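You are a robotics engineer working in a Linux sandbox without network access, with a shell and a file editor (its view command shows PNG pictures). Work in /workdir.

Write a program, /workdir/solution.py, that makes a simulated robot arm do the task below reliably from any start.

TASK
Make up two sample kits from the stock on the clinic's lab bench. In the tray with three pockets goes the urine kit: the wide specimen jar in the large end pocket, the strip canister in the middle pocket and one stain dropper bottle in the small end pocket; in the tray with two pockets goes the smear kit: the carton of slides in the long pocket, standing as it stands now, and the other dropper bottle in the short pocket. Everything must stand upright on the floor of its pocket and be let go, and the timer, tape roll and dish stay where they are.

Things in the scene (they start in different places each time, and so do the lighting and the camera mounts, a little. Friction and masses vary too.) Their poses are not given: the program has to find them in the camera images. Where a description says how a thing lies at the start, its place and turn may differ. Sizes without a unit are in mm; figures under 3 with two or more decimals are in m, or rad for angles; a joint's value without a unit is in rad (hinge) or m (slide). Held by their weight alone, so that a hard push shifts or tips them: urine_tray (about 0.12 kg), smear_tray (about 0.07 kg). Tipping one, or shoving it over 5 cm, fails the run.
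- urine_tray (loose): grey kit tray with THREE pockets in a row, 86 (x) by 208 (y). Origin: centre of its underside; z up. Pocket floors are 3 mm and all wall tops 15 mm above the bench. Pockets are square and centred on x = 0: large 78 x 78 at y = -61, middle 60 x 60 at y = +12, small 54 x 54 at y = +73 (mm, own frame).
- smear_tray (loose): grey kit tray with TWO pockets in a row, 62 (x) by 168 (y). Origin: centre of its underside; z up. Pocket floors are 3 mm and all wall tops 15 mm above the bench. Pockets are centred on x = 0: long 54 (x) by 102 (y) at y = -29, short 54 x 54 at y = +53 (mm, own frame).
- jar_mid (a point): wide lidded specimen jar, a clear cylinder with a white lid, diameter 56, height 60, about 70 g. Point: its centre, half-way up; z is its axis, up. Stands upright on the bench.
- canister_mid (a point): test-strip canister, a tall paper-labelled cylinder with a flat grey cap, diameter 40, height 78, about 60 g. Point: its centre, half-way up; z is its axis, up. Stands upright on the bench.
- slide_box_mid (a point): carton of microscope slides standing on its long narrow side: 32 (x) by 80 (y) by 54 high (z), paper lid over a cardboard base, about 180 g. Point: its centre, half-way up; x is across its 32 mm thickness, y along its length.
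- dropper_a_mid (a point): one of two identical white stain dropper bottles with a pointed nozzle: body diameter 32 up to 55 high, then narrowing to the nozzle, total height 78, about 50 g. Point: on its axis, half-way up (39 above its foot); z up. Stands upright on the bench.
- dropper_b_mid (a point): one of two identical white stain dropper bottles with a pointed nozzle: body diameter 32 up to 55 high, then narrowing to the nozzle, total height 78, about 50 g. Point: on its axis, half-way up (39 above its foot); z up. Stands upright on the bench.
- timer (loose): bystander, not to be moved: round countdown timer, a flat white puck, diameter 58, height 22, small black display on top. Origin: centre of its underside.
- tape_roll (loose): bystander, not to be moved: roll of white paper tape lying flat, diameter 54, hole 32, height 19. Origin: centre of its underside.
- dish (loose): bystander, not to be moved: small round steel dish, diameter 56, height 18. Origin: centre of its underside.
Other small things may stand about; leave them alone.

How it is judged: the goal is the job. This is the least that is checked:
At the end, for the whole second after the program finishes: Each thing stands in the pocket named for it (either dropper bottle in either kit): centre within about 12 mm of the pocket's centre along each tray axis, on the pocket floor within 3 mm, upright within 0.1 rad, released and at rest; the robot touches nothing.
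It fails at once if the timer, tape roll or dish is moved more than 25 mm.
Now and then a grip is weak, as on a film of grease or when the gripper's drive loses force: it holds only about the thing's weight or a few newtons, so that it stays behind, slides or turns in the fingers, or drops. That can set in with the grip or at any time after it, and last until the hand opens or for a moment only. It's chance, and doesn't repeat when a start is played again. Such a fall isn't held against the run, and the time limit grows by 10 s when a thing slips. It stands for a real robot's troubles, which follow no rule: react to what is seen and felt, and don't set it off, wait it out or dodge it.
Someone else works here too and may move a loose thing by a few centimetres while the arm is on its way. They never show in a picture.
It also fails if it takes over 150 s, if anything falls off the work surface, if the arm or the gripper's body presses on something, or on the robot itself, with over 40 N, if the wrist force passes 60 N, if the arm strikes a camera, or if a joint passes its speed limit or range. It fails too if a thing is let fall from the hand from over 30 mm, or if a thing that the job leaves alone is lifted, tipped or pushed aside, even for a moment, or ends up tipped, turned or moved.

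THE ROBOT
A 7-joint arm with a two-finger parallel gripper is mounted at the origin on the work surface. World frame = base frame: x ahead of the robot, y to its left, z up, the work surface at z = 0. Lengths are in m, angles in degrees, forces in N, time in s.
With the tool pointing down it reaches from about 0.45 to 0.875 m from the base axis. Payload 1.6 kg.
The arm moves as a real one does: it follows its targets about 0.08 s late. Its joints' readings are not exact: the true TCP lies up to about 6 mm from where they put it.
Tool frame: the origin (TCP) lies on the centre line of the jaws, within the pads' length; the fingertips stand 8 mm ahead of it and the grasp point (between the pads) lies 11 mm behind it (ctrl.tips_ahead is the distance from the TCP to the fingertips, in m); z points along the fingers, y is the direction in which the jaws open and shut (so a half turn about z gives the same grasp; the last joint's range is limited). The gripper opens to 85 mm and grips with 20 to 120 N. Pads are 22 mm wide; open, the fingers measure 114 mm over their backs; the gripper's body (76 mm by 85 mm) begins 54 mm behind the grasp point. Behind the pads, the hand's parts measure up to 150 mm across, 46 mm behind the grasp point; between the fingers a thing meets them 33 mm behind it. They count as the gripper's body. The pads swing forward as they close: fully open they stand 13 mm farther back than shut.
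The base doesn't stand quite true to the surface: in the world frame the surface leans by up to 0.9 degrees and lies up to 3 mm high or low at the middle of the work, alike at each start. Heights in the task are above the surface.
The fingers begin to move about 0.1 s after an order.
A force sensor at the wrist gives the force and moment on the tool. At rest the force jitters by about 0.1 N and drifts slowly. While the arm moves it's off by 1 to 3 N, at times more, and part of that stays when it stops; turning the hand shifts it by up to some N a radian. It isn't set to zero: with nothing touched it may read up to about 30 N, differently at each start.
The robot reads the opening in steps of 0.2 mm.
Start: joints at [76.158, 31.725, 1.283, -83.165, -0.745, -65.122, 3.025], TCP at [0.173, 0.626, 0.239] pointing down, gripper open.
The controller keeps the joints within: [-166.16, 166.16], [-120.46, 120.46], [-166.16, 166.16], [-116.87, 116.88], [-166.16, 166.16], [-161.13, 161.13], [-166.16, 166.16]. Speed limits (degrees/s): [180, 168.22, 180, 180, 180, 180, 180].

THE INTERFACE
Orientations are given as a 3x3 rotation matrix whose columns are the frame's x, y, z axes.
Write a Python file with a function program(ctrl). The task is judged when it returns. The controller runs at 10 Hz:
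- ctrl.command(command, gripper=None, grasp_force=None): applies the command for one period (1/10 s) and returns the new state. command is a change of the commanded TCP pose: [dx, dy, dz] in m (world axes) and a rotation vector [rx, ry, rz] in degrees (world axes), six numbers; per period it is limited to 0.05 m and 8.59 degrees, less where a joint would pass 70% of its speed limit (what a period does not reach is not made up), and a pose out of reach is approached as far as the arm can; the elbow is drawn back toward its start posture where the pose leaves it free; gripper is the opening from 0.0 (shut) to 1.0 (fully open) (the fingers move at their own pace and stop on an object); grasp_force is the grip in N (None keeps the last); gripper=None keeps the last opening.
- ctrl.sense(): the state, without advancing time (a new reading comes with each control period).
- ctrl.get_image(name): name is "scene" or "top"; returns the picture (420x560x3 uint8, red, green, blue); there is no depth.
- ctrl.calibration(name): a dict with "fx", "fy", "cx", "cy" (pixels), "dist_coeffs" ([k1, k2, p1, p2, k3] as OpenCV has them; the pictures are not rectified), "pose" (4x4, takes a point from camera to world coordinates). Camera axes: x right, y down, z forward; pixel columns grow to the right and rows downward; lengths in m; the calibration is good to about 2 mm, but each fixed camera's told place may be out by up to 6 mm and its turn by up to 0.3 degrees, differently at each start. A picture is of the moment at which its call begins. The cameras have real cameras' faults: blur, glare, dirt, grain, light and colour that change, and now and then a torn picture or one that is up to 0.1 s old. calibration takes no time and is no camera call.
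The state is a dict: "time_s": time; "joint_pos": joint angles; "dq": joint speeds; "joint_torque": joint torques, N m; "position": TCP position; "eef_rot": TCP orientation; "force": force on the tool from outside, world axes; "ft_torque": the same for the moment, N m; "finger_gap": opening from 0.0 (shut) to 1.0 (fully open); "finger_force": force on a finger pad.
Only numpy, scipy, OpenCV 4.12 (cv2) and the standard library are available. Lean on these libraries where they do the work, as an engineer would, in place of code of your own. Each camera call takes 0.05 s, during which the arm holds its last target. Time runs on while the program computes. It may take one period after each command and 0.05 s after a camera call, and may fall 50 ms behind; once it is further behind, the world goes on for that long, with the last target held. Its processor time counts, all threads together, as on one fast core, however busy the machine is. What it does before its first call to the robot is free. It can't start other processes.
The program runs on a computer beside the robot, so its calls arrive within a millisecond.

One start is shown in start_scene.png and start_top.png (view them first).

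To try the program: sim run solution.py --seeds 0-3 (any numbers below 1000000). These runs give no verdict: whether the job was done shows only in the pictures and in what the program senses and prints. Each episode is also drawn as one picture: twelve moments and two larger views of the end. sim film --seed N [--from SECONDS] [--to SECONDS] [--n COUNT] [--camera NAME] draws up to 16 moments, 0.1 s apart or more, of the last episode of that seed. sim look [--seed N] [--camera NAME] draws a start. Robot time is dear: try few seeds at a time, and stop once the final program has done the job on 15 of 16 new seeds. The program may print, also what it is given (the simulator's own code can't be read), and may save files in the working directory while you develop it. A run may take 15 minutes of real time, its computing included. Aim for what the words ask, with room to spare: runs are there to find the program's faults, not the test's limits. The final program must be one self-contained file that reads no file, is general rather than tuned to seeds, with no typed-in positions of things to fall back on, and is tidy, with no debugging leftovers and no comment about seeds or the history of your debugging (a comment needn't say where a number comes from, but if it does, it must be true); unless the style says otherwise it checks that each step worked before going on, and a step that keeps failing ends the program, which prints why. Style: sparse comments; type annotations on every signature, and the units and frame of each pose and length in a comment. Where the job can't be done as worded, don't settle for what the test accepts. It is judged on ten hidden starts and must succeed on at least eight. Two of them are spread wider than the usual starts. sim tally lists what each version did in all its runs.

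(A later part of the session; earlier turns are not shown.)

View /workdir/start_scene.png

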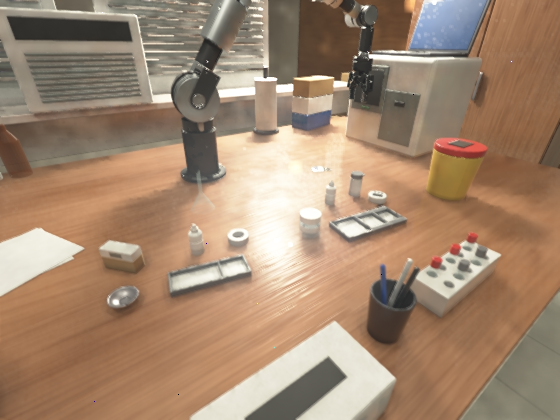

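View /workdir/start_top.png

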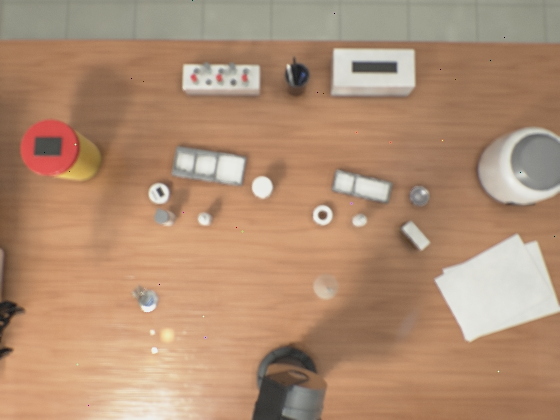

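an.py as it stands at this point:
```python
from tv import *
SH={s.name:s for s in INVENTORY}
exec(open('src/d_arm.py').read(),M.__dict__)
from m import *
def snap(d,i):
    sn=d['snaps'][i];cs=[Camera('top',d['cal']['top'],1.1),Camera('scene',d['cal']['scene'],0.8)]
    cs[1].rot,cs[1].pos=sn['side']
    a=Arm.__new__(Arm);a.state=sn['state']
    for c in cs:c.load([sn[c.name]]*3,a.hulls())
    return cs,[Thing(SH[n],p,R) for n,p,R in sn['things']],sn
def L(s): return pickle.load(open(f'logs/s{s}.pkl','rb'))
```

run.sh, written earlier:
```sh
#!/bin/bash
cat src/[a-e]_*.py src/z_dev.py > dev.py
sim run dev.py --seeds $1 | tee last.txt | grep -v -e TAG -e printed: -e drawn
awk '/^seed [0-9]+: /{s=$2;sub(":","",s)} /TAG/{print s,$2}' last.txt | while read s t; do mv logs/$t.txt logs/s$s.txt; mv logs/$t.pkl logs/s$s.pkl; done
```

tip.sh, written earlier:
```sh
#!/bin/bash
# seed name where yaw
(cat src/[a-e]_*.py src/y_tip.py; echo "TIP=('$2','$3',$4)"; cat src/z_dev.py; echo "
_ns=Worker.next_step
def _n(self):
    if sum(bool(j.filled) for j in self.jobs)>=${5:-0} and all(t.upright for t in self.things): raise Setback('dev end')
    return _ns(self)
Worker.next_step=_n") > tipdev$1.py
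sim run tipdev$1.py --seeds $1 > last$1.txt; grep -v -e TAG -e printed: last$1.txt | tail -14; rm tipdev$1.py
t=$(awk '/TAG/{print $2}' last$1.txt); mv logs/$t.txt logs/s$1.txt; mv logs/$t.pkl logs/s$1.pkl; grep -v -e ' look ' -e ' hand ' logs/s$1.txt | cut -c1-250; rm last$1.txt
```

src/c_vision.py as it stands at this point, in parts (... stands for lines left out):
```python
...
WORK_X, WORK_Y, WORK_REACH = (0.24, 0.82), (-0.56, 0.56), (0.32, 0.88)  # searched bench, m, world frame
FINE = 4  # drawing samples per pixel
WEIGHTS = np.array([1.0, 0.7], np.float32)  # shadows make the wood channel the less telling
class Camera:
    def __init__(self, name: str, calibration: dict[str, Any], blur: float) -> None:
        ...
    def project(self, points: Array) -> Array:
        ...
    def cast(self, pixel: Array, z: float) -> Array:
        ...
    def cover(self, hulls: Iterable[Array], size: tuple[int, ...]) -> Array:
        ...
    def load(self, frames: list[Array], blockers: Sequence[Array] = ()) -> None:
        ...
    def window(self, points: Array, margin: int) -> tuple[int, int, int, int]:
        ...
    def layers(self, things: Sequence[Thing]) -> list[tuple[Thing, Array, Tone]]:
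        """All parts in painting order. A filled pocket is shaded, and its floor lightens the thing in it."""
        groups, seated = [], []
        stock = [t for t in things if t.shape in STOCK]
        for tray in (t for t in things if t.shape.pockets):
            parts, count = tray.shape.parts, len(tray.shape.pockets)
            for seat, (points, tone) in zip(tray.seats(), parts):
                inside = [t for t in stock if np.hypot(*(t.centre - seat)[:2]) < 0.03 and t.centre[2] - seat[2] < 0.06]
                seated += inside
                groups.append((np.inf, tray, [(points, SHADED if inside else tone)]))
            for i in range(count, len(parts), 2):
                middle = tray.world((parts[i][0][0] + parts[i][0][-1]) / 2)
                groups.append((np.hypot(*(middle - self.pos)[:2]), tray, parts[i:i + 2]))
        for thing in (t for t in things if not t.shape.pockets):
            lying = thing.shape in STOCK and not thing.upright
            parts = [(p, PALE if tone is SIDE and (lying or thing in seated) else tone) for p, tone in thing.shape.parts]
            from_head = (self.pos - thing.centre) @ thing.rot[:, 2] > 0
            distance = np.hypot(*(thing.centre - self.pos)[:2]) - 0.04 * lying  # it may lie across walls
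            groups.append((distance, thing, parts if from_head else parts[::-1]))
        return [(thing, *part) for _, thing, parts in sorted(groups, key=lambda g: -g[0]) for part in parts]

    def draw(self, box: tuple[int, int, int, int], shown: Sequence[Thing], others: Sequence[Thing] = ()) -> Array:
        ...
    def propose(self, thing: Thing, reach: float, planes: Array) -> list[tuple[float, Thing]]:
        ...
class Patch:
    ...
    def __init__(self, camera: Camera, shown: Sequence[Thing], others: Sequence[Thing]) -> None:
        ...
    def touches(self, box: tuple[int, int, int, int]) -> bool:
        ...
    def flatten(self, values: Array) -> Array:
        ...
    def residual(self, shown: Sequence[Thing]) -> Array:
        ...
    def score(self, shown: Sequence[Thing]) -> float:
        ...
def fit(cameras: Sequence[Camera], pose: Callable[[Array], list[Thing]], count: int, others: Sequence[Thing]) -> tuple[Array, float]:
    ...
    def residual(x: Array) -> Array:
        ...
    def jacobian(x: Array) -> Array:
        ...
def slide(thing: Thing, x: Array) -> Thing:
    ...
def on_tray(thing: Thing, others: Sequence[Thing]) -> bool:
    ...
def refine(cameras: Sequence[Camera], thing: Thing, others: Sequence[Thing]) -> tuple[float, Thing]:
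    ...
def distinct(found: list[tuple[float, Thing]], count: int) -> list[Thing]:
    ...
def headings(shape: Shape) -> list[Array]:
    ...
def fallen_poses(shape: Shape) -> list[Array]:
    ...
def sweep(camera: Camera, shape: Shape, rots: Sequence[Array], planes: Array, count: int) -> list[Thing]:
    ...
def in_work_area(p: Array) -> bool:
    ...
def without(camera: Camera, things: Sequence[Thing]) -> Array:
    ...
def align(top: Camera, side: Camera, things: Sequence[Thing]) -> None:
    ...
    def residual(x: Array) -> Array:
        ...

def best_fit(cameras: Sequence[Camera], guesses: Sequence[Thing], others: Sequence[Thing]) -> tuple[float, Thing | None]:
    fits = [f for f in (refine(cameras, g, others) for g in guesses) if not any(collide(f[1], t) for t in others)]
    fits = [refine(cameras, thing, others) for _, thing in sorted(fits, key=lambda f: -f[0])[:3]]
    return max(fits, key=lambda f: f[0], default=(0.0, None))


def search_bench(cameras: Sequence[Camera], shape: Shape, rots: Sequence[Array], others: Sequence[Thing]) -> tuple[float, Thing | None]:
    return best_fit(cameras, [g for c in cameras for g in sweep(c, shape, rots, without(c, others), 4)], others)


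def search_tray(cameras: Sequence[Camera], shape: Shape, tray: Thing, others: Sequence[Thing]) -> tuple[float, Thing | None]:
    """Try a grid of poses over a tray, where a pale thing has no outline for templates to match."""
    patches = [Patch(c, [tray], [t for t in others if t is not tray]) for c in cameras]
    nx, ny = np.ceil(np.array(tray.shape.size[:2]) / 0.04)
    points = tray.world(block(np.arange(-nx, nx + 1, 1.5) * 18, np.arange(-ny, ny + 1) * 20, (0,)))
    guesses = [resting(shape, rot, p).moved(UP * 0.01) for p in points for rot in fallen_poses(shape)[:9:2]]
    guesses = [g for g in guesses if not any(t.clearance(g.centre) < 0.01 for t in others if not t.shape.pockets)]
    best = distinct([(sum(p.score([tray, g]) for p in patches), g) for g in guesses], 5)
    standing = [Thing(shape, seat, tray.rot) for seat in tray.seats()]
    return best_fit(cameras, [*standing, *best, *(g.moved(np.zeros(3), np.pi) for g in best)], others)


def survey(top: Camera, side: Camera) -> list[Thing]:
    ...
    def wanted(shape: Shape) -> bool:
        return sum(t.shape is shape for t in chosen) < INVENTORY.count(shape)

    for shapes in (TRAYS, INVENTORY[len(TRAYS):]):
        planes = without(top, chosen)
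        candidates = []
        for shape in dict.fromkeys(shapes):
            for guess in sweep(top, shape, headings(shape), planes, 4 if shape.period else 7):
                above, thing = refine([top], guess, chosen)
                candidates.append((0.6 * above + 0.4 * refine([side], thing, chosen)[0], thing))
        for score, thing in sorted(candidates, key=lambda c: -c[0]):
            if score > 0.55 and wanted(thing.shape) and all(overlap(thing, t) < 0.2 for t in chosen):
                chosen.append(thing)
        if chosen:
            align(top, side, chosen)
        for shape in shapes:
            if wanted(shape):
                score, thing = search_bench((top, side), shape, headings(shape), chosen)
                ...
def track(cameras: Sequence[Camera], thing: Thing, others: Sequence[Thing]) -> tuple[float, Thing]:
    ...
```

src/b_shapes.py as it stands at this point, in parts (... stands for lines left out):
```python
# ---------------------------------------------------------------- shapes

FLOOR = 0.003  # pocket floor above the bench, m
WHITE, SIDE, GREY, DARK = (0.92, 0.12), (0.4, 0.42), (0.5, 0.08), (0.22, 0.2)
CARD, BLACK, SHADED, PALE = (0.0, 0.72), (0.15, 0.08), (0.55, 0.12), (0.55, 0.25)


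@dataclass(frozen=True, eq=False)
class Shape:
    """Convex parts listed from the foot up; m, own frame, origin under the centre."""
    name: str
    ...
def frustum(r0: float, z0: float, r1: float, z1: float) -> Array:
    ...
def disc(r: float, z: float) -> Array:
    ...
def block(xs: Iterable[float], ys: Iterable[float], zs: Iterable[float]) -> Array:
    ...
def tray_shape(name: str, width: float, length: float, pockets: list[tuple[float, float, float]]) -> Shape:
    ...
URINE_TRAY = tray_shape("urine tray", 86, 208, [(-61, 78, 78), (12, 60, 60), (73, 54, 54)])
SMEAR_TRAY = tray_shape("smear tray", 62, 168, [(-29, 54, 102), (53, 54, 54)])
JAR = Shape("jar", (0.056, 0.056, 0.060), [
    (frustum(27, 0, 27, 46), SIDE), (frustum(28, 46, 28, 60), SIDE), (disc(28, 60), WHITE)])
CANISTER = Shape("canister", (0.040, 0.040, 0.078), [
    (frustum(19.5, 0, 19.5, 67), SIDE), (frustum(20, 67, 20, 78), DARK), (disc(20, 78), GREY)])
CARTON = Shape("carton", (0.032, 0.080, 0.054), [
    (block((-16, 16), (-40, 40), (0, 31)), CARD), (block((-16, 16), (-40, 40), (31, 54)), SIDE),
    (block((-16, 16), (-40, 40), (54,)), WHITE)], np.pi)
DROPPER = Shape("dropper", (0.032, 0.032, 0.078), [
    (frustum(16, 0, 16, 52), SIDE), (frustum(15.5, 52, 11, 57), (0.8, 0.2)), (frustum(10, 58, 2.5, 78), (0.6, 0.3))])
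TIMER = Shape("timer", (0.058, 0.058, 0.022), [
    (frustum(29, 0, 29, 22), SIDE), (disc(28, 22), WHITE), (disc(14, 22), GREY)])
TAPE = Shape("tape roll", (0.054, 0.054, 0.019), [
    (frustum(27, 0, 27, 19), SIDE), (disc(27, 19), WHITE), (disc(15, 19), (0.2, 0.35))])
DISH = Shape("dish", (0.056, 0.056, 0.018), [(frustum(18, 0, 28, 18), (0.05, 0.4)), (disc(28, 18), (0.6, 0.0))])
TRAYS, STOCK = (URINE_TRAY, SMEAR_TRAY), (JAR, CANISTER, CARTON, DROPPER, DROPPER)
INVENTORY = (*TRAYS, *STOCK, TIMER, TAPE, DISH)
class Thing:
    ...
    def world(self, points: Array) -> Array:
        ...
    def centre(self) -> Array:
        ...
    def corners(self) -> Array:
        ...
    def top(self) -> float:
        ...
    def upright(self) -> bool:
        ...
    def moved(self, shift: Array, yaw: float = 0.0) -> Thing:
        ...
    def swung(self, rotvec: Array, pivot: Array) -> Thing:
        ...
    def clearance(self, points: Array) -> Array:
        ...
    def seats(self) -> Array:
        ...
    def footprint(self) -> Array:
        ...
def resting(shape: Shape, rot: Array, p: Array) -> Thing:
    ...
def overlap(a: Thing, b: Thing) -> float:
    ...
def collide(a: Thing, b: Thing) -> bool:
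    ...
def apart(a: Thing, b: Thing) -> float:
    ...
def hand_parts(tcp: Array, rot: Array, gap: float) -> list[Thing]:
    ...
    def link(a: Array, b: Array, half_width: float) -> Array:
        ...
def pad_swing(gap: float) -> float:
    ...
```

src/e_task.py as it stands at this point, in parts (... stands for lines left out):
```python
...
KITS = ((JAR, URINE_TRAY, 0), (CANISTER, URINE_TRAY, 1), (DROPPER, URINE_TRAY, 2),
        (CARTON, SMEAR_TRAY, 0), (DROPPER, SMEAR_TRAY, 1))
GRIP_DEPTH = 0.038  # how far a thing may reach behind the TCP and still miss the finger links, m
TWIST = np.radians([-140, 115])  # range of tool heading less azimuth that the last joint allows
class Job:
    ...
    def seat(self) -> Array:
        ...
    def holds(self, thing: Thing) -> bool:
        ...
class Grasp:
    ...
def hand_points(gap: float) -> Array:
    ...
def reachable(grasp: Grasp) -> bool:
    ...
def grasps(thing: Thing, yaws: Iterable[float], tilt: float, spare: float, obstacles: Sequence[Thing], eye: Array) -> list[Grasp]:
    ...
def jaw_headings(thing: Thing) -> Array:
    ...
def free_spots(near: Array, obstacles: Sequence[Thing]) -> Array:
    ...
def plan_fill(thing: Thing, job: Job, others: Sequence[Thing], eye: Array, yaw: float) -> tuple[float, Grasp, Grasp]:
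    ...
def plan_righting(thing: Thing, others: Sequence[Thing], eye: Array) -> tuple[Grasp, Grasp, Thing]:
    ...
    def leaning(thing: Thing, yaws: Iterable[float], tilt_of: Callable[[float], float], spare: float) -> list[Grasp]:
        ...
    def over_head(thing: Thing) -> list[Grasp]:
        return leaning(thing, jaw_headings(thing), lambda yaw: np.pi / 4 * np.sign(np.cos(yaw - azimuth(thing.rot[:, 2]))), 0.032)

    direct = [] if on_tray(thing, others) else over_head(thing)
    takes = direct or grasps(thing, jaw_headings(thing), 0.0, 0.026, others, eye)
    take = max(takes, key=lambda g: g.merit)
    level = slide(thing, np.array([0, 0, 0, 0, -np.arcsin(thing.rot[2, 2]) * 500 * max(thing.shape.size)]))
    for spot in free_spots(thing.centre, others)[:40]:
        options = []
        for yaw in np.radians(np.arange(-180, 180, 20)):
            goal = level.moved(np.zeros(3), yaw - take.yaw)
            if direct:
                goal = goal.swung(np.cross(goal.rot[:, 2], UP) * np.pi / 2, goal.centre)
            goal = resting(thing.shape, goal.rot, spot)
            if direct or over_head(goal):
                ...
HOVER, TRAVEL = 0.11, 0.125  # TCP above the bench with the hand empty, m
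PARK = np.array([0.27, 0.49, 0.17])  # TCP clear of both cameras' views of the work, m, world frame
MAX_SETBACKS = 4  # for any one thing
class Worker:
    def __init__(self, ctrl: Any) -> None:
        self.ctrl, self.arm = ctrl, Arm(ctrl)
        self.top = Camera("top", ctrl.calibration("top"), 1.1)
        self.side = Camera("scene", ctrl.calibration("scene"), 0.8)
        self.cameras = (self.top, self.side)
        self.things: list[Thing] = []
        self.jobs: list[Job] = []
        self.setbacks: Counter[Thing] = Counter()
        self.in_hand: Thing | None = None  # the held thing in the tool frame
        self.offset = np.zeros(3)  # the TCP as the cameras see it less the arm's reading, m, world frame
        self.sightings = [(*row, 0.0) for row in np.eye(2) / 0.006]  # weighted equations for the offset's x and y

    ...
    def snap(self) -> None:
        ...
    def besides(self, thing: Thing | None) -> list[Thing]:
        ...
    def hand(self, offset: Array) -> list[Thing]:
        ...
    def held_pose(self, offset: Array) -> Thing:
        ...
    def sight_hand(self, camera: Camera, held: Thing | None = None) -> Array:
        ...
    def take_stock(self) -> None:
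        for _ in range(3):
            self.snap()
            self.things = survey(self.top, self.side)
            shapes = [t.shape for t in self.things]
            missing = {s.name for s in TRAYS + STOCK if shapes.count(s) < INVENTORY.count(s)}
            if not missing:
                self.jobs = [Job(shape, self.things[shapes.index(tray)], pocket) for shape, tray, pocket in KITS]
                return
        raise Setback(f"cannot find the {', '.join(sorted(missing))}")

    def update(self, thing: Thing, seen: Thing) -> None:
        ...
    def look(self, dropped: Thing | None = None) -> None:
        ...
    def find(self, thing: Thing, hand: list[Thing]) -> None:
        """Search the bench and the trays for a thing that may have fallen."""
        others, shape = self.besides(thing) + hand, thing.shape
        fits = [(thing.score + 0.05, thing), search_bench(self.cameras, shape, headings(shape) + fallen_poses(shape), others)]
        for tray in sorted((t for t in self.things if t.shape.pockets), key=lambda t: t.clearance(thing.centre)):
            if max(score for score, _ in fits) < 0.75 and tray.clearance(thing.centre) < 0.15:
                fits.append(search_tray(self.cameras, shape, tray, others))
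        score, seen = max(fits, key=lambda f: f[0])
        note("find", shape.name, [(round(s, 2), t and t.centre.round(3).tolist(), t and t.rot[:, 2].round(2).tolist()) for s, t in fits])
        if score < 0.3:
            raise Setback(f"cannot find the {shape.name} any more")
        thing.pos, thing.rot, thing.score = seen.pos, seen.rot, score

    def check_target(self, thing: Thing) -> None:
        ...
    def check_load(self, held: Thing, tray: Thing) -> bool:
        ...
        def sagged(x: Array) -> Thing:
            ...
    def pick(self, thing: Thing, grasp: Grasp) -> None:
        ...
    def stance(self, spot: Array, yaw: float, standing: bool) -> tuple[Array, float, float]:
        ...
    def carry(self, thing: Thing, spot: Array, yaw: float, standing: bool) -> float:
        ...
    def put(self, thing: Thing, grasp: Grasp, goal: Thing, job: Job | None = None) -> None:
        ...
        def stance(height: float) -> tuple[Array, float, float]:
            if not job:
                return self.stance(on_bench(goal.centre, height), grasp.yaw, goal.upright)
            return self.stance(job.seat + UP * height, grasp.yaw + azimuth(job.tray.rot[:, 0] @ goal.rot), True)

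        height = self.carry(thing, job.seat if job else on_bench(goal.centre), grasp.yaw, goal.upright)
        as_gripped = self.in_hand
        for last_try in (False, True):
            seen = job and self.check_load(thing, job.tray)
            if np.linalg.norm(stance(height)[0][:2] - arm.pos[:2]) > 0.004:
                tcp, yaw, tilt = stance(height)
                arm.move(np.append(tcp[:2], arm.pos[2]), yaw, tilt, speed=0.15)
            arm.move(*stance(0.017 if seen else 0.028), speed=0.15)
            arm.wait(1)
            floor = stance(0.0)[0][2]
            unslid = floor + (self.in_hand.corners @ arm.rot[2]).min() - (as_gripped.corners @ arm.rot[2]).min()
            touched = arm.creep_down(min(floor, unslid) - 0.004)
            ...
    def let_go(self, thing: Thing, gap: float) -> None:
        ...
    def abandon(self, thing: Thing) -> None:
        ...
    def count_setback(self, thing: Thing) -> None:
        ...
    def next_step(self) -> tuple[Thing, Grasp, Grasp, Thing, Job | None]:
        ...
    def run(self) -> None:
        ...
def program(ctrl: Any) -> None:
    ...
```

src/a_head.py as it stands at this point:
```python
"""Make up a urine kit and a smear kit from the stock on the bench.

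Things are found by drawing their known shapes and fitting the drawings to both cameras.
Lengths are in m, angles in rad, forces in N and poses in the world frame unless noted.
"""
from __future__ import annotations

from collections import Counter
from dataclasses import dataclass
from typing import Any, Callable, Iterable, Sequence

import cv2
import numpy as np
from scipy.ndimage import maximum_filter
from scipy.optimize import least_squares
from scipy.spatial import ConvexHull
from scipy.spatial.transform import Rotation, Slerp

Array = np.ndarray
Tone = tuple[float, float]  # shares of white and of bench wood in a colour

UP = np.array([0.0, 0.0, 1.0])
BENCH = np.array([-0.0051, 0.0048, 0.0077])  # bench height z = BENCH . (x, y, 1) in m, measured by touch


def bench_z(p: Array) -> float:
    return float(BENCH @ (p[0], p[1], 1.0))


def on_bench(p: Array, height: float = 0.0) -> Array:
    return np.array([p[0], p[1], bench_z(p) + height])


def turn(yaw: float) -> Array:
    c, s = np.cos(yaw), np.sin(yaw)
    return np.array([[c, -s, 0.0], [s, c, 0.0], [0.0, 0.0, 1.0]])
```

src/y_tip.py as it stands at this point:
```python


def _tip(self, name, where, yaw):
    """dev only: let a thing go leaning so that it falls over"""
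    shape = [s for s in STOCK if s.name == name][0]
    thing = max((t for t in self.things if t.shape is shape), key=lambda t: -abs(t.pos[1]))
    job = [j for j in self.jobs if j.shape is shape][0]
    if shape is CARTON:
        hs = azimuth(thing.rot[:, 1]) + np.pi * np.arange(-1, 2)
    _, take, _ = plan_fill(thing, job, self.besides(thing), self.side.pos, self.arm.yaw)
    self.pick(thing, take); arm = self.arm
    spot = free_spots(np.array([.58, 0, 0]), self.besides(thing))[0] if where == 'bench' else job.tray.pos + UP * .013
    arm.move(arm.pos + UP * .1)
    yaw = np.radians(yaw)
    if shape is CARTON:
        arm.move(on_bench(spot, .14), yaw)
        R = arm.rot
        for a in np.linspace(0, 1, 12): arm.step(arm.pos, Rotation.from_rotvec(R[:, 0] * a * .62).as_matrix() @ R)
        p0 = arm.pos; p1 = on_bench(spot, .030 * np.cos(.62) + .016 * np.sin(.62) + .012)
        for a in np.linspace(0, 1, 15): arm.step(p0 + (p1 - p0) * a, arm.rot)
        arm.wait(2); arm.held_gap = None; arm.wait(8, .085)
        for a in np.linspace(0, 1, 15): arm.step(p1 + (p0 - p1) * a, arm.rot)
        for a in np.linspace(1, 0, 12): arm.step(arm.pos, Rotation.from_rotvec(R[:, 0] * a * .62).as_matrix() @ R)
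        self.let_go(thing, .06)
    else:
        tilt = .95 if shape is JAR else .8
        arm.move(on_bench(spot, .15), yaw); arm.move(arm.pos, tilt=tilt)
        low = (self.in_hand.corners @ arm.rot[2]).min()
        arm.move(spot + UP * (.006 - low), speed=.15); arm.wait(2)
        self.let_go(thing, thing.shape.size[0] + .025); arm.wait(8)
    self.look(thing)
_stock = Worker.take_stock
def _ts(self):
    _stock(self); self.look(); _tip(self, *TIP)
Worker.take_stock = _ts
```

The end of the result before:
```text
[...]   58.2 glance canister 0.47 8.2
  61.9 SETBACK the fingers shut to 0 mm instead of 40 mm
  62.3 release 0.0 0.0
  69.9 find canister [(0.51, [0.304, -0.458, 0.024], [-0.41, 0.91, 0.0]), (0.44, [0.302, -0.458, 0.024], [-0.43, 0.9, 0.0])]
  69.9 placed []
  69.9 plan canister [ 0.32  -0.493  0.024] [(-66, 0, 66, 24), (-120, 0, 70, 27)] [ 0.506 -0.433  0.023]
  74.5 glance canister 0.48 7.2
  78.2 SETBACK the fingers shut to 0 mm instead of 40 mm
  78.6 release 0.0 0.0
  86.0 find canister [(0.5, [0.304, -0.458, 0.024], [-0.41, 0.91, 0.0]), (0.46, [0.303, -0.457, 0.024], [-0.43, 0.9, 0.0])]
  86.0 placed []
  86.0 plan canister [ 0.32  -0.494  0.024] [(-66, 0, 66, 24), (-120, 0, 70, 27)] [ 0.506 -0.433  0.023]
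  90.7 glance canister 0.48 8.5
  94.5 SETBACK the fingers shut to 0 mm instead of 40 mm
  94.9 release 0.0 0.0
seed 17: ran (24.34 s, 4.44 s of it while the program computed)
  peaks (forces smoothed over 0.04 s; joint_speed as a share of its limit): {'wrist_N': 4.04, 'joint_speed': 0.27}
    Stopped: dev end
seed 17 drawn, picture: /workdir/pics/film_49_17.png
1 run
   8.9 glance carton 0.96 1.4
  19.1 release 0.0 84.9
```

```bash
cd /workdir; export OMP_NUM_THREADS=1 OPENBLAS_NUM_THREADS=1
cat > t8.py <<'E'
from an import *
r=[]
for s in (20,19):
    cs,th,sn=snap(L(s),3);row=[]
    tr=th[0] if abs(th[0].pos[1]+.1)<abs(th[1].pos[1]+.1) else th[1]
    for c in cs:
        u,v=c.project(tr.centre+UP*.01).astype(int);cr=np.s_[v-35:v+35,u-55:u+55]
        g=lambda a:np.repeat(np.clip(a*220+20,0,255).astype(np.uint8)[...,None],3,2)
        row+=[sn[c.name][cr],g(c.planes[cr][...,0])]
    r.append(np.hstack(row))
cv2.imwrite('x.png',cv2.resize(np.vstack(r),None,fx=4.5,fy=4.5,interpolation=cv2.INTER_CUBIC)[...,::-1])
E
python3 t8.py; cp logs/s20.pkl data/tray20.pkl; cp logs/s19.pkl data/tray19.pkl
```

View /workdir/x.png

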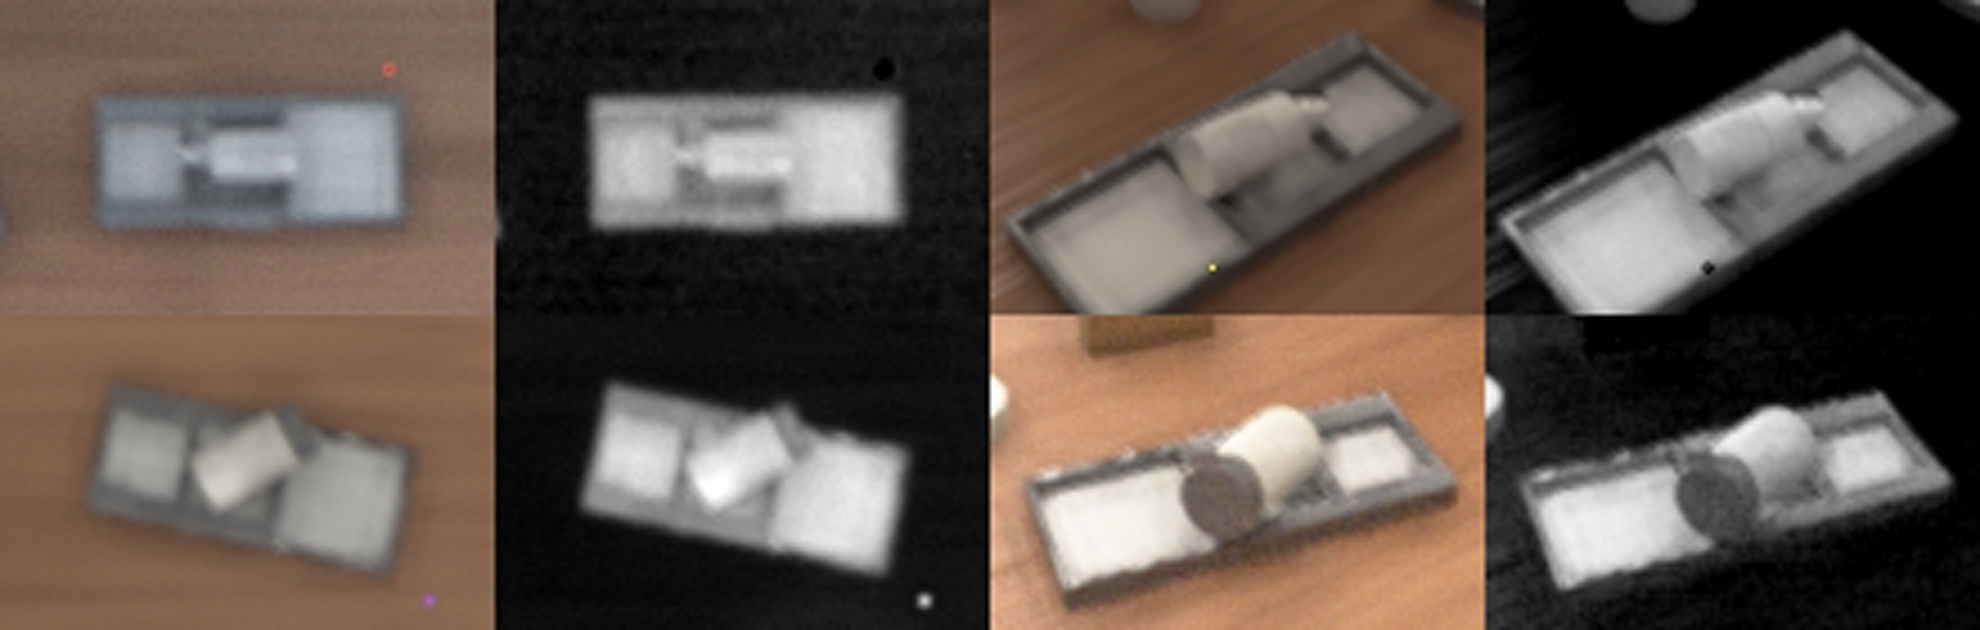

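```bash
cd /workdir; export OMP_NUM_THREADS=1 OPENBLAS_NUM_THREADS=1
python3 - <<'E'
p='src/c_vision.py';s=open(p).read()
s=s.replace('''            parts = [(p, PALE if tone is SIDE and (lying or thing in seated) else tone) for p, tone in thing.shape.parts]
''','''            side = LIT if lying else PALE if thing in seated else SIDE
            parts = [(points, side if tone is SIDE else tone) for points, tone in thing.shape.parts]
''').replace("A filled pocket is shaded, and its floor lightens the thing in it.","A filled pocket is shaded; a thing's side is paler in one, or when it lies.")
s=s.replace("def search_bench(cameras: Sequence[Camera], shape: Shape, rots: Sequence[Array], others: Sequence[Thing]) -> tuple[float, Thing | None]:\n    return best_fit(cameras, [g for c in cameras for g in sweep(c, shape, rots, without(c, others), 4)], others)",
"def bench_guesses(cameras: Sequence[Camera], shape: Shape, rots: Sequence[Array], others: Sequence[Thing]) -> list[Thing]:\n    return [g for c in cameras for g in sweep(c, shape, rots, without(c, others), 5)]")
s=s.replace("search_bench((top, side), shape, headings(shape), chosen)","best_fit((top, side), bench_guesses((top, side), shape, headings(shape), chosen), chosen)")
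s=s.replace("def search_tray(cameras: Sequence[Camera], shape: Shape, tray: Thing, others: Sequence[Thing]) -> tuple[float, Thing | None]:","def tray_guesses(cameras: Sequence[Camera], shape: Shape, tray: Thing, others: Sequence[Thing]) -> list[Thing]:")
s=s.replace("return best_fit(cameras, [*standing, *best, *(g.moved(np.zeros(3), np.pi) for g in best)], others)","return [*standing, *best, *(g.moved(np.zeros(3), np.pi) for g in best)]")
open(p,'w').write(s)
p='src/b_shapes.py';s=open(p).read()
s=s.replace('''WHITE, SIDE, GREY, DARK = (0.92, 0.12), (0.4, 0.42), (0.5, 0.08), (0.22, 0.2)
CARD, BLACK, SHADED, PALE = (0.0, 0.72), (0.15, 0.08), (0.55, 0.12), (0.55, 0.25)''','''WHITE, SHADED, GREY, DARK, BLACK = (0.92, 0.12), (0.55, 0.12), (0.5, 0.08), (0.22, 0.2), (0.15, 0.08)
SIDE, PALE, LIT, CARD = (0.4, 0.42), (0.55, 0.25), (0.9, 0.2), (0.0, 0.72)''')
open(p,'w').write(s)
p='src/e_task.py';s=open(p).read()
s=s.replace('''        fits = [(thing.score + 0.05, thing), search_bench(self.cameras, shape, headings(shape) + fallen_poses(shape), others)]
''','''        guesses = bench_guesses(self.cameras, shape, headings(shape) + fallen_poses(shape), others)
        fits = [(thing.score + 0.05, thing), best_fit(self.cameras, [g for g in guesses if not self.is_clutter(g)], others)]
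''').replace("fits.append(search_tray(self.cameras, shape, tray, others))","fits.append(best_fit(self.cameras, tray_guesses(self.cameras, shape, tray, others), others))")
s=s.replace('''    def find(''','''    def is_clutter(self, guess: Thing) -> bool:
        """Whether a match is to something unlisted that was there from the start."""
        camera, things = self.first_view
        return not any(collide(guess, t) for t in things) and refine([camera], guess, things)[0] > 0.4

    def find(''')
s=s.replace('''            if not missing:
''','''            if not missing:
                self.first_view = copy(self.top), [copy(t) for t in self.things]
''').replace('''        self.jobs: list[Job] = []
''','''        self.jobs: list[Job] = []
        self.first_view: tuple[Camera, list[Thing]] = self.top, []
''')
open(p,'w').write(s)
E
sed -i 's/^from dataclasses/from copy import copy\nfrom dataclasses/' src/a_head.py
cat > t9.py <<'E'
from an import *
for s,n in ((20,'dropper'),(19,'canister')):
    d=pickle.load(open(f'data/tray{s}.pkl','rb'));cs,th,sn=snap(d,3)
    t=[t for t in th if t.shape.name==n and not t.upright][0];ot=[u for u in th if u is not t]
    tr=min(th[:2],key=lambda k:k.clearance(t.centre));t0=time.process_time()
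    G=tray_guesses(cs,t.shape,tr,ot);print(time.process_time()-t0)
    for g in G:
        sc,f=refine(cs,g,ot);print('  ',g.centre.round(3),g.rot[:,2].round(2),round(sc,2),f.centre.round(3),f.rot[:,2].round(2))
    sc,f=best_fit(cs,G,ot);print(round(sc,2),f.centre.round(3),f.rot[:,2].round(2),[round(refine([c],f,ot)[0],2) for c in cs])
E
python3 t9.py
```

```text
0.9985060809999999
   [ 0.653 -0.203  0.045] [0. 0. 1.] 0.0 [ 0.664 -0.202  0.045] [0. 0. 1.]
   [ 0.652 -0.13   0.045] [0. 0. 1.] 0.05 [ 0.654 -0.13   0.045] [0. 0. 1.]
   [ 0.652 -0.069  0.045] [0. 0. 1.] 0.0 [ 0.651 -0.073  0.045] [0. 0. 1.]
   [ 0.652 -0.122  0.03 ] [0.17 0.98 0.  ] 0.74 [ 0.651 -0.128  0.031] [ 0.01  0.99 -0.11]
   [ 0.653 -0.142  0.03 ] [0.17 0.98 0.  ] 0.73 [ 0.652 -0.13   0.032] [ 0.    1.   -0.07]
   [ 0.652 -0.102  0.03 ] [0.17 0.98 0.  ] 0.73 [ 0.651 -0.124  0.032] [ 0.04  1.   -0.05]
   [ 0.652 -0.122  0.03 ] [-0.94  0.34  0.  ] 0.24 [ 0.652 -0.126  0.027] [-0.96  0.21 -0.16]
   [ 0.653 -0.142  0.03 ] [-0.94  0.34  0.  ] 0.18 [ 0.651 -0.143  0.029] [-0.9   0.42 -0.12]
   [ 0.652 -0.122  0.03 ] [-0.17 -0.98  0.  ] 0.63 [ 0.649 -0.143  0.031] [-0.13 -0.99 -0.08]
   [ 0.653 -0.142  0.03 ] [-0.17 -0.98  0.  ] 0.64 [ 0.651 -0.15   0.032] [ 0.01 -1.    0.  ]
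   [ 0.652 -0.102  0.03 ] [-0.17 -0.98  0.  ] 0.33 [ 0.65  -0.126  0.037] [-0.12 -0.99 -0.08]
   [ 0.652 -0.122  0.03 ] [ 0.94 -0.34  0.  ] 0.4 [ 0.656 -0.136  0.026] [ 0.67 -0.7   0.23]
   [ 0.653 -0.142  0.03 ] [ 0.94 -0.34  0.  ] 0.45 [ 0.657 -0.147  0.028] [ 0.65 -0.73  0.2 ]
0.75 [ 0.651 -0.127  0.03 ] [ 0.    0.99 -0.11] [0.74, 0.79]
0.8216589179999998
   [ 0.591 -0.144  0.045] [0. 0. 1.] 0.0 [ 0.591 -0.144  0.045] [0. 0. 1.]
   [ 0.607 -0.072  0.045] [0. 0. 1.] 0.0 [ 0.607 -0.074  0.045] [0. 0. 1.]
   [ 0.62  -0.013  0.045] [0. 0. 1.] 0.0 [ 0.62  -0.013  0.045] [0. 0. 1.]
   [ 0.608 -0.065  0.034] [-0.5   0.87  0.  ] 0.55 [ 0.609 -0.076  0.034] [-0.44  0.81 -0.39]
   [ 0.613 -0.045  0.034] [0.17 0.98 0.  ] 0.22 [ 0.613 -0.046  0.03 ] [ 0.2   0.98 -0.1 ]
   [ 0.608 -0.065  0.034] [1. 0. 0.] 0.34 [ 0.613 -0.067  0.022] [ 0.94 -0.26  0.22]
   [ 0.604 -0.084  0.034] [0.17 0.98 0.  ] 0.49 [ 0.61  -0.076  0.034] [-0.37  0.86 -0.35]
   [ 0.582 -0.059  0.034] [-0.94  0.34  0.  ] 0.19 [ 0.601 -0.066  0.026] [-0.83  0.42 -0.36]
   [ 0.608 -0.065  0.034] [ 0.5  -0.87  0.  ] 0.7 [ 0.614 -0.084  0.031] [ 0.48 -0.86  0.18]
   [ 0.613 -0.045  0.034] [-0.17 -0.98  0.  ] 0.25 [ 0.608 -0.056  0.028] [-0.35 -0.93 -0.06]
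   [ 0.608 -0.065  0.034] [-1.  0.  0.] 0.17 [ 0.607 -0.067  0.022] [-0.95  0.23 -0.21]
   [ 0.604 -0.084  0.034] [-0.17 -0.98  0.  ] 0.53 [ 0.611 -0.085  0.033] [ 0.25 -0.96  0.15]
   [ 0.582 -0.059  0.034] [ 0.94 -0.34  0.  ] 0.26 [ 0.605 -0.065  0.019] [ 0.9  -0.39  0.19]
0.7 [ 0.615 -0.085  0.032] [ 0.48 -0.85  0.2 ] [0.65, 0.77]
```

```bash
cd /workdir; python3 - <<'E'
p='src/y_tip.py';s=open(p).read()
a=s.index("        arm.move(on_bench(spot, .14), yaw)");b=s.index("    else:")
s=s[:a]+'''        arm.move(on_bench(spot, .14), yaw); arm.move(on_bench(spot, .032), speed=.15); arm.wait(2)
        self.let_go(thing, .085); arm.move(on_bench(spot, .046)); j = arm.rot[:, 1]
        arm.move(on_bench(spot, .10)); arm.move(on_bench(spot - j * .04, .10), gap=0.); arm.wait(5); arm.move(on_bench(spot - j * .04, .056))
        arm.move(on_bench(spot + j * .02, .056), speed=.3); arm.wait(5)
'''+s[b:]
open(p,'w').write(s)
E
./tip.sh 20 dropper tray 90 > o1.txt & ./tip.sh 19 canister tray -60 > o2.txt & ./tip.sh 17 carton bench 0 >o3.txt & wait; cat o1.txt o2.txt o3.txt
```

```text
seed 20: ran (70.12 s, 13.32 s of it while the program computed)
  peaks (forces smoothed over 0.04 s; joint_speed as a share of its limit): {'wrist_N': 5.39, 'joint_speed': 0.56}; upsets: ['jar was moved 26 mm at 39.7 s']
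    Stopped: dev end
seed 20 drawn, picture: /workdir/pics/film_53_20.png
1 run
   8.2 glance dropper 0.96 2.2
   8.2 glance dropper 0.96 3.3
  15.8 release 28.7 30.9
  29.0 find dropper [(0.74, [0.652, -0.107, 0.034], [0.07, 0.94, 0.32]), (0.51, [0.292, -0.458, 0.02], [-0.56, 0.83, 0.0]), (0.69, [0.651, -0.129, 0.026], [-0.0, -0.96, -0.3]), (0.0, [0.618, 0.086, 0.046], [0.0, 0.0, 1.0])]
  30.5 plan dropper [ 0.649 -0.144  0.02 ] [(-95, 0, 58, 25), (-140, 0, 62, 26)] [ 0.492 -0.228  0.02 ]
  34.8 glance urine tray 0.94 0.7
  34.9 glance dropper 0.74 3.1
  43.8 touch False -3.0
  43.8 release 25.8 31.1
  48.9 placed []
  48.9 plan dropper [ 0.5   -0.223  0.02 ] [(39, 45, 64, 18), (60, -45, 62, 26)] [ 0.522 -0.203  0.004]
  53.1 glance urine tray 0.95 0.2
  53.2 glance dropper 0.86 2.8
  53.2 glance canister 0.89 1.9
  63.4 touch False -3.1
  63.4 release 13.8 31.3
  68.8 placed []
seed 19: ran (98.05 s, 13.35 s of it while the program computed)
  peaks (forces smoothed over 0.04 s; joint_speed as a share of its limit): {'wrist_N': 15.97, 'joint_speed': 0.39}
    Stopped: the canister keeps going wrong
seed 19 drawn, picture: /workdir/pics/film_51_19.png
1 run
   8.2 glance smear tray 0.96 0.0
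   8.3 glance dropper 0.93 0.0
   8.5 glance canister 0.92 5.0
  15.0 release 25.3 39.3
  26.0 find canister [(0.75, [0.615, -0.085, 0.035], [0.46, -0.84, 0.29]), (0.46, [0.304, -0.457, 0.024], [-0.37, 0.93, 0.0]), (0.7, [0.615, -0.085, 0.032], [0.48, -0.86, 0.2])]
  27.4 plan canister [ 0.596 -0.052  0.024] [(-61, 0, 66, 26), (-60, 0, 70, 28)] [0.633 0.132 0.024]
  30.6 glance urine tray 0.91 0.5
  31.0 glance canister 0.77 3.8
  40.5 touch False -3.1
  40.5 release 28.2 38.8
  44.5 placed []
  44.5 plan canister [0.635 0.131 0.024] [(-59, 0, 66, 26), (-60, 0, 70, 28)] [0.633 0.132 0.025]
  47.1 glance smear tray 0.95 0.7
  47.1 glance urine tray 0.96 0.1
  47.3 glance canister 0.83 2.8
  54.7 touch True -1.1
  54.7 release 26.7 38.8
  58.4 placed []
  58.4 plan canister [0.634 0.133 0.025] [(-60, 0, 66, 26), (-60, 0, 70, 28)] [0.633 0.132 0.025]
  60.9 glance smear tray 0.95 0.5
  61.0 glance urine tray 0.96 0.0
  61.3 glance canister 0.84 2.4
  68.5 touch True -1.1
  68.5 release 26.7 38.8
  72.2 placed []
  72.2 plan canister [0.634 0.133 0.025] [(-59, 0, 66, 26), (-60, 0, 70, 28)] [0.633 0.132 0.025]
  74.8 glance smear tray 0.95 0.5
  74.8 glance urine tray 0.97 0.0
  75.2 glance canister 0.83 2.4
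  82.4 touch True -1.1
  82.4 release 26.7 38.8
  86.0 placed []
  86.1 plan canister [0.634 0.133 0.025] [(-60, 0, 66, 26), (-60, 0, 70, 28)] [0.633 0.132 0.025]
  88.7 glance smear tray 0.95 0.5
  88.8 glance urine tray 0.97 0.0
  89.0 glance canister 0.84 2.2
  96.2 touch True -1.1
  96.2 release 26.7 38.8
seed 17: ran (23.53 s, 4.43 s of it while the program computed)
  peaks (forces smoothed over 0.04 s; joint_speed as a share of its limit): {'wrist_N': 3.57, 'joint_speed': 0.28}
    Stopped: dev end
seed 17 drawn, picture: /workdir/pics/film_52_17.png
1 run
   8.9 glance carton 0.96 1.3
  14.0 release 24.9 31.3
```

```bash
cd /workdir; python3 - <<'E'
p='src/y_tip.py';s=open(p).read()
a=s.index("        arm.move(on_bench(spot, .14), yaw)");b=s.index("    else:")
s=s[:a]+'''        arm.move(on_bench(spot, .14), yaw)
        R = arm.rot; A = .85
        for a in np.linspace(0, 1, 14): arm.step(arm.pos, Rotation.from_rotvec(R[:, 0] * a * A).as_matrix() @ R)
        p0 = arm.pos; p1 = on_bench(spot, .030 * np.cos(A) + .016 * np.sin(A) + .014)
        for a in np.linspace(0, 1, 15): arm.step(p0 + (p1 - p0) * a, arm.rot)
        arm.wait(2); arm.held_gap = None; arm.wait(5, .042)
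        p2 = p1 - arm.rot[:, 2] * .08
        for a in np.linspace(0, 1, 12): arm.step(p1 + (p2 - p1) * a, arm.rot)
        for a in np.linspace(1, 0, 14): arm.step(arm.pos + UP * .003, Rotation.from_rotvec(R[:, 0] * a * A).as_matrix() @ R)
        self.let_go(thing, .06)
'''+s[b:]
open(p,'w').write(s)
p='src/e_task.py';s=open(p).read()
s=s.replace("if direct or over_head(goal):","if direct or all(over_head(goal.moved(np.zeros(3), error)) for error in (-0.25, 0.25)):")
s=s.replace("arm.creep_down(min(floor, unslid) - 0.004)","arm.creep_down(min(floor, unslid) - (0.004 if job else 0.012))")
open(p,'w').write(s)
E
./tip.sh 19 canister tray -60 > o2.txt & ./tip.sh 17 carton bench 0 >o3.txt & wait; cat o2.txt o3.txt
```

```text
seed 19: ran (65.03 s, 8.53 s of it while the program computed)
  peaks (forces smoothed over 0.04 s; joint_speed as a share of its limit): {'wrist_N': 12.42, 'joint_speed': 0.39}
    Stopped: dev end
seed 19 drawn, picture: /workdir/pics/film_55_19.png
1 run
   7.8 glance smear tray 0.96 0.5
   7.9 glance dropper 0.94 0.0
   8.1 glance canister 0.93 5.0
  14.6 release 25.3 39.3
  22.9 find canister [(0.76, [0.615, -0.084, 0.034], [0.46, -0.85, 0.26]), (0.46, [0.304, -0.457, 0.024], [-0.39, 0.92, 0.0])]
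  24.4 plan canister [ 0.597 -0.051  0.024] [(-61, 0, 66, 26), (80, 0, 70, 27)] [0.646 0.06  0.024]
  27.4 glance urine tray 0.91 0.6
  28.0 glance canister 0.76 1.0
  39.4 touch True -4.3
  39.4 release 28.0 38.8
  43.5 placed []
  43.5 plan canister [0.648 0.065 0.024] [(-100, -45, 72, 28), (-80, 45, 70, 28)] [0.653 0.099 0.005]
  48.5 glance smear tray 0.93 0.7
  48.6 glance urine tray 0.97 0.0
  48.6 glance canister 0.9 0.6
  59.1 touch True -7.0
  59.1 release 28.1 38.8
  63.7 placed []
seed 17: ran (24.43 s, 4.33 s of it while the program computed)
  peaks (forces smoothed over 0.04 s; joint_speed as a share of its limit): {'wrist_N': 3.6, 'joint_speed': 0.27}
    Stopped: dev end
seed 17 drawn, picture: /workdir/pics/film_54_17.png
1 run
   8.7 glance carton 0.96 1.4
  18.7 release 0.0 42.1
```

```bash
cd /workdir; grep carton logs/s17.txt; sim film --seed 17 --from 14 --to 20 --n 12; ls -t pics | head -1
```

View /workdir/pics/film_54_17.png

```text
   5.4 look carton 0.97 0.5
   8.7 glance carton 0.96 1.4
  22.1 look carton 0.97 71.1
  23.0 look carton 0.97 0.5
picture: /workdir/pics/part_2_17.png
part_2_17.png
```

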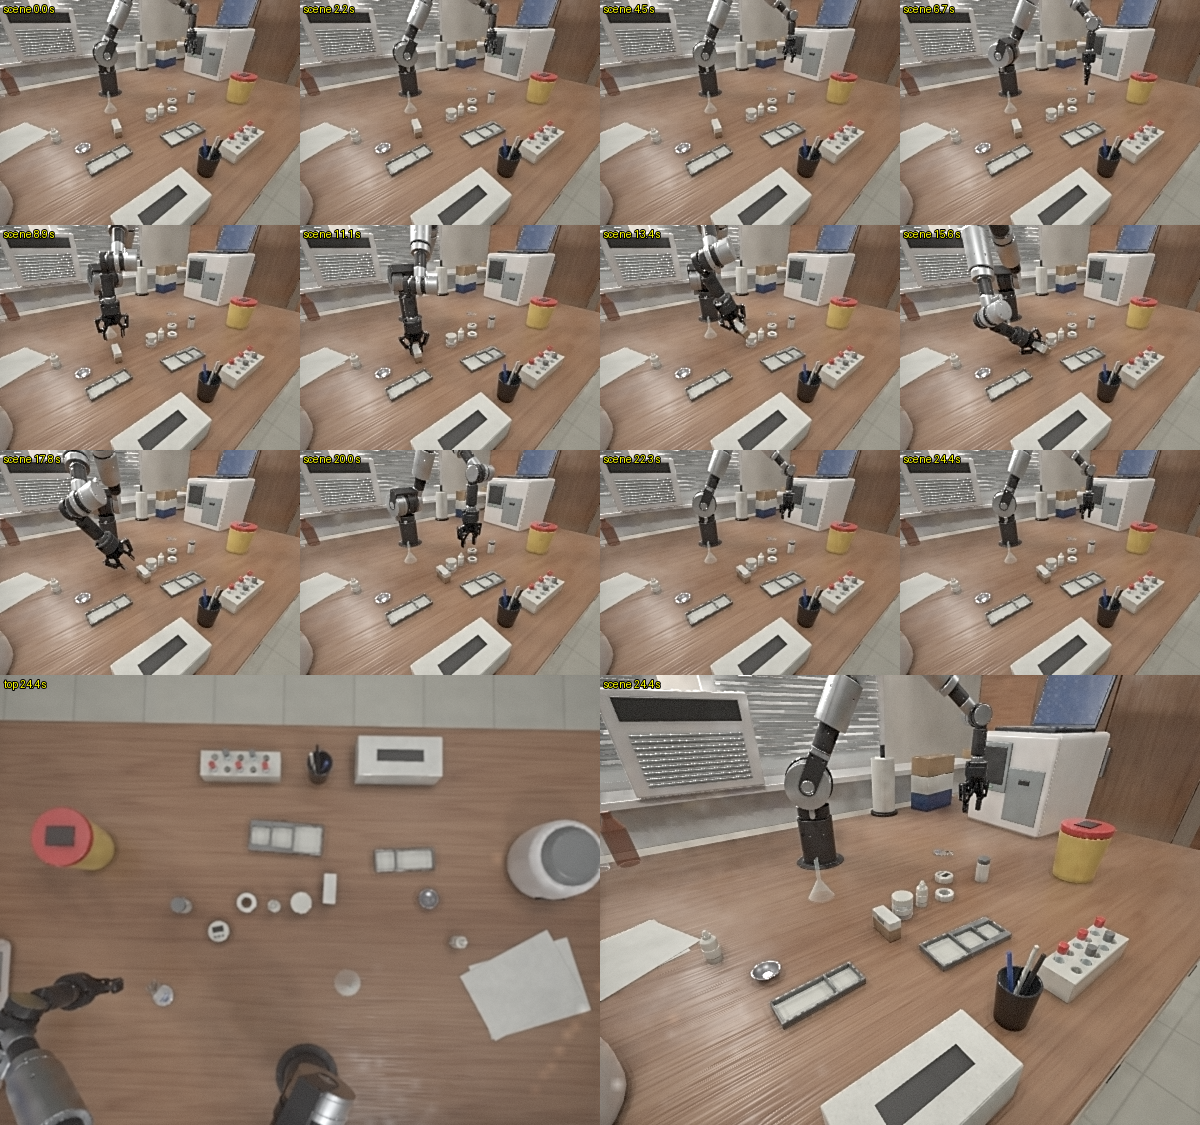

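```bash
cd /workdir; python3 - <<'E'
p='src/y_tip.py';s=open(p).read()
s=s.replace("    self.pick(thing, take)","    if shape is CARTON: take = max(grasps(thing, azimuth(thing.rot[:, 0]) + np.pi * np.arange(-1, 2), 0., .03, self.besides(thing), self.side.pos), key=lambda g: g.merit)\n    self.pick(thing, take)")
s=s.replace("    if shape is CARTON:\n        arm.move","    if 0:\n        arm.move").replace(".95 if shape is JAR",".95 if shape in (JAR, CARTON)").replace("thing.shape.size[0] + .025","arm.gap + .025")
open(p,'w').write(s)
E
./tip.sh 17 carton bench -80; ./run.sh 24-31;  grep -e SETB -e find logs/s{24..31}.txt; tail -qn1 logs/s{24..31}.txt
```

```text
seed 17: ran (49.29 s, 9.49 s of it while the program computed)
  peaks (forces smoothed over 0.04 s; joint_speed as a share of its limit): {'wrist_N': 11.89, 'joint_speed': 0.46}
    Stopped: dev end
seed 17 drawn, picture: /workdir/pics/film_56_17.png
1 run
   9.8 glance carton 0.95 1.2
  16.0 release 31.3 79.1
  26.3 find carton [(0.55, [0.51, -0.074, 0.033], [0.12, -0.81, 0.58]), (0.82, [0.51, -0.07, 0.021], [0.18, -0.98, 0.0])]
  27.2 plan carton [ 0.505 -0.044  0.021] [(-80, 45, 85, 28), (80, -45, 85, 26)] [ 0.516 -0.067  0.005]
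  31.1 glance carton 0.82 1.1
  31.1 glance jar 0.95 0.0
  43.2 touch True 1.1
  43.2 release 32.6 78.8
  48.0 placed []
seed 24: ran (78.83 s, 8.73 s of it while the program computed)
  peaks (forces smoothed over 0.04 s; joint_speed as a share of its limit): {'wrist_N': 16.04, 'joint_speed': 0.28}; upsets: ['jar was moved 35 mm at 6.8 s']
    Both kits are made up.
seed 25: ran (97.45 s, 19.25 s of it while the program computed)
  peaks (forces smoothed over 0.04 s; joint_speed as a share of its limit): {'wrist_N': 26.21, 'joint_speed': 0.45}
    dropper: not seen standing in its pocket
    dropper: the fingers shut to 0 mm instead of 32 mm
    dropper: the fingers shut to 0 mm instead of 32 mm
    dropper: the fingers shut to 0 mm instead of 32 mm
    dropper: the fingers shut to 0 mm instead of 32 mm
    Stopped: the dropper keeps going wrong
seed 26: ran (77.12 s, 8.92 s of it while the program computed)
  peaks (forces smoothed over 0.04 s; joint_speed as a share of its limit): {'wrist_N': 23.15, 'joint_speed': 0.42}
    Both kits are made up.
seed 27: ran (91.48 s, 10.38 s of it while the program computed)
  peaks (forces smoothed over 0.04 s; joint_speed as a share of its limit): {'wrist_N': 13.59, 'joint_speed': 0.49}; upsets: ['jar was moved 32 mm at 6.7 s']
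    jar: the jar seems to have been moved
    Both kits are made up.
seed 28: ran (126.24 s, 46.34 s of it while the program computed)
  peaks (forces smoothed over 0.04 s; joint_speed as a share of its limit): {'wrist_N': 22.01, 'joint_speed': 0.28}
    canister: not seen standing in its pocket
    canister: a finger came down on something
    canister: a finger came down on something
    canister: the grip is weak
    canister: it landed too high
    Stopped: the canister keeps going wrong
seed 29: ran (96.76 s, 13.06 s of it while the program computed)
  peaks (forces smoothed over 0.04 s; joint_speed as a share of its limit): {'wrist_N': 21.93, 'joint_speed': 0.32}
    canister: it slipped in the fingers
    Both kits are made up.
seed 30: ran (101.57 s, 21.68 s of it while the program computed)
  peaks (forces smoothed over 0.04 s; joint_speed as a share of its limit): {'wrist_N': 25.07, 'joint_speed': 0.65}
    dropper: it is hidden from here, so it needs a second look
    canister: it is hidden from here, so it needs a second look
    Both kits are made up.
seed 31: ran (99.79 s, 9.79 s of it while the program computed)
  peaks (forces smoothed over 0.04 s; joint_speed as a share of its limit): {'wrist_N': 16.64, 'joint_speed': 0.54}; upsets: ['jar was moved 18 mm at 6.7 s']
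    dropper: the grip is weak
    Both kits are made up.
8 run
logs/s25.txt:  39.2 find dropper [(0.37, [0.478, -0.077, 0.046], [0.0, 0.0, 1.0]), (0.46, [0.298, -0.457, 0.02], [-0.35, 0.94, 0.0]), (0.31, [0.474, -0.074, 0.046], [0.0, 0.0, 1.0])]
logs/s25.txt:  47.1 SETBACK the fingers shut to 0 mm instead of 32 mm
logs/s25.txt:  55.1 find dropper [(0.53, [0.3, -0.456, 0.02], [-0.29, 0.96, 0.0]), (0.47, [0.299, -0.456, 0.02], [-0.28, 0.96, 0.0])]
logs/s25.txt:  63.0 SETBACK the fingers shut to 0 mm instead of 32 mm
logs/s25.txt:  71.2 find dropper [(0.53, [0.3, -0.455, 0.02], [-0.24, 0.97, 0.0]), (0.46, [0.299, -0.455, 0.02], [-0.24, 0.97, 0.0])]
logs/s25.txt:  79.1 SETBACK the fingers shut to 0 mm instead of 32 mm
logs/s25.txt:  87.3 find dropper [(0.53, [0.301, -0.455, 0.02], [-0.26, 0.97, 0.0]), (0.48, [0.296, -0.454, 0.02], [-0.37, 0.93, 0.0])]
logs/s25.txt:  95.2 SETBACK the fingers shut to 0 mm instead of 32 mm
logs/s27.txt:   8.2 SETBACK the jar seems to have been moved
logs/s28.txt:  53.3 SETBACK a finger came down on something
logs/s28.txt:  67.6 find canister [(0.62, [0.537, 0.098, 0.046], [0.0, 0.0, 1.0]), (0.43, [0.295, -0.457, 0.024], [-0.44, 0.9, 0.0]), (0.4, [0.525, 0.11, 0.047], [0.0, 0.0, 1.0]), (0.0, [0.637, -0.097, 0.045], [0.0, 0.0, 1.0])]
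logs/s28.txt:  71.7 SETBACK a finger came down on something
logs/s28.txt:  86.0 find canister [(0.74, [0.523, 0.111, 0.047], [0.0, 0.0, 1.0]), (0.43, [0.295, -0.457, 0.024], [-0.46, 0.89, 0.0]), (0.4, [0.525, 0.11, 0.047], [0.0, 0.0, 1.0]), (0.0, [0.637, -0.097, 0.045], [0.0, 0.0, 1.0])]
logs/s28.txt:  92.0 SETBACK the grip is weak
logs/s28.txt: 110.8 find canister [(0.72, [0.539, 0.101, 0.044], [0.0, 0.0, 1.0]), (0.43, [0.295, -0.457, 0.024], [-0.45, 0.89, 0.0]), (0.37, [0.53, 0.109, 0.046], [0.0, 0.0, 1.0]), (0.0, [0.636, -0.097, 0.045], [0.0, 0.0, 1.0])]
logs/s28.txt: 124.9 SETBACK it landed too high
logs/s29.txt:  39.4 SETBACK it slipped in the fingers
logs/s30.txt:  21.6 SETBACK it is hidden from here, so it needs a second look
logs/s30.txt:  29.4 find dropper [(0.68, [0.472, 0.045, 0.045], [0.0, 0.0, 1.0]), (0.63, [0.472, 0.045, 0.045], [0.0, 0.0, 1.0]), (0.0, [0.576, 0.252, 0.047], [0.0, 0.0, 1.0])]
logs/s30.txt:  46.3 SETBACK it is hidden from here, so it needs a second look
logs/s30.txt:  53.9 find canister [(0.72, [0.404, 0.104, 0.045], [0.0, 0.0, 1.0]), (0.67, [0.404, 0.104, 0.045], [0.0, 0.0, 1.0]), (0.0, [0.583, 0.257, 0.047], [0.0, 0.0, 1.0])]
logs/s31.txt:  12.0 SETBACK the grip is weak
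  77.5 placed [('jar', [1.9, 3.0], 0.82), ('canister', [2.2, 0.4], 0.65), ('dropper', [-1.2, 5.2], 0.71), ('carton', [-0.3, 1.2], 0.86), ('dropper', [-5.0, 3.0], 0.54)]
  95.7 release 0.0 0.0
  75.8 placed [('jar', [-1.5, 0.6], 0.81), ('canister', [-0.0, -1.1], 0.72), ('dropper', [-3.0, 3.5], 0.65), ('carton', [-0.7, 1.9], 0.76), ('dropper', [-3.7, 2.5], 0.46)]
  90.1 placed [('jar', [0.1, 1.8], 0.75), ('canister', [3.3, 2.4], 0.67), ('dropper', [-0.7, 5.4], 0.74), ('carton', [0.4, 0.4], 0.89), ('dropper', [-3.4, 3.0], 0.68)]
 124.9 SETBACK it landed too high
  95.5 placed [('jar', [-1.0, 2.5], 0.82), ('canister', [1.7, 2.4], 0.68), ('dropper', [-2.7, 2.4], 0.51), ('carton', [3.2, 3.6], 0.78), ('dropper', [-6.2, 3.6], 0.4)]
 100.3 placed [('jar', [-1.6, 1.8], 0.72), ('canister', [1.4, -4.5], 0.54), ('dropper', [-1.8, -4.3], 0.46), ('carton', [-0.3, -1.4], 0.88), ('dropper', [-1.9, 2.5], 0.65)]
  98.5 placed [('jar', [-0.7, 3.1], 0.63), ('canister', [5.3, 2.4], 0.59), ('dropper', [-3.9, 2.7], 0.45), ('carton', [1.9, -1.0], 0.83), ('dropper', [-3.5, 4.9], 0.63)]
```

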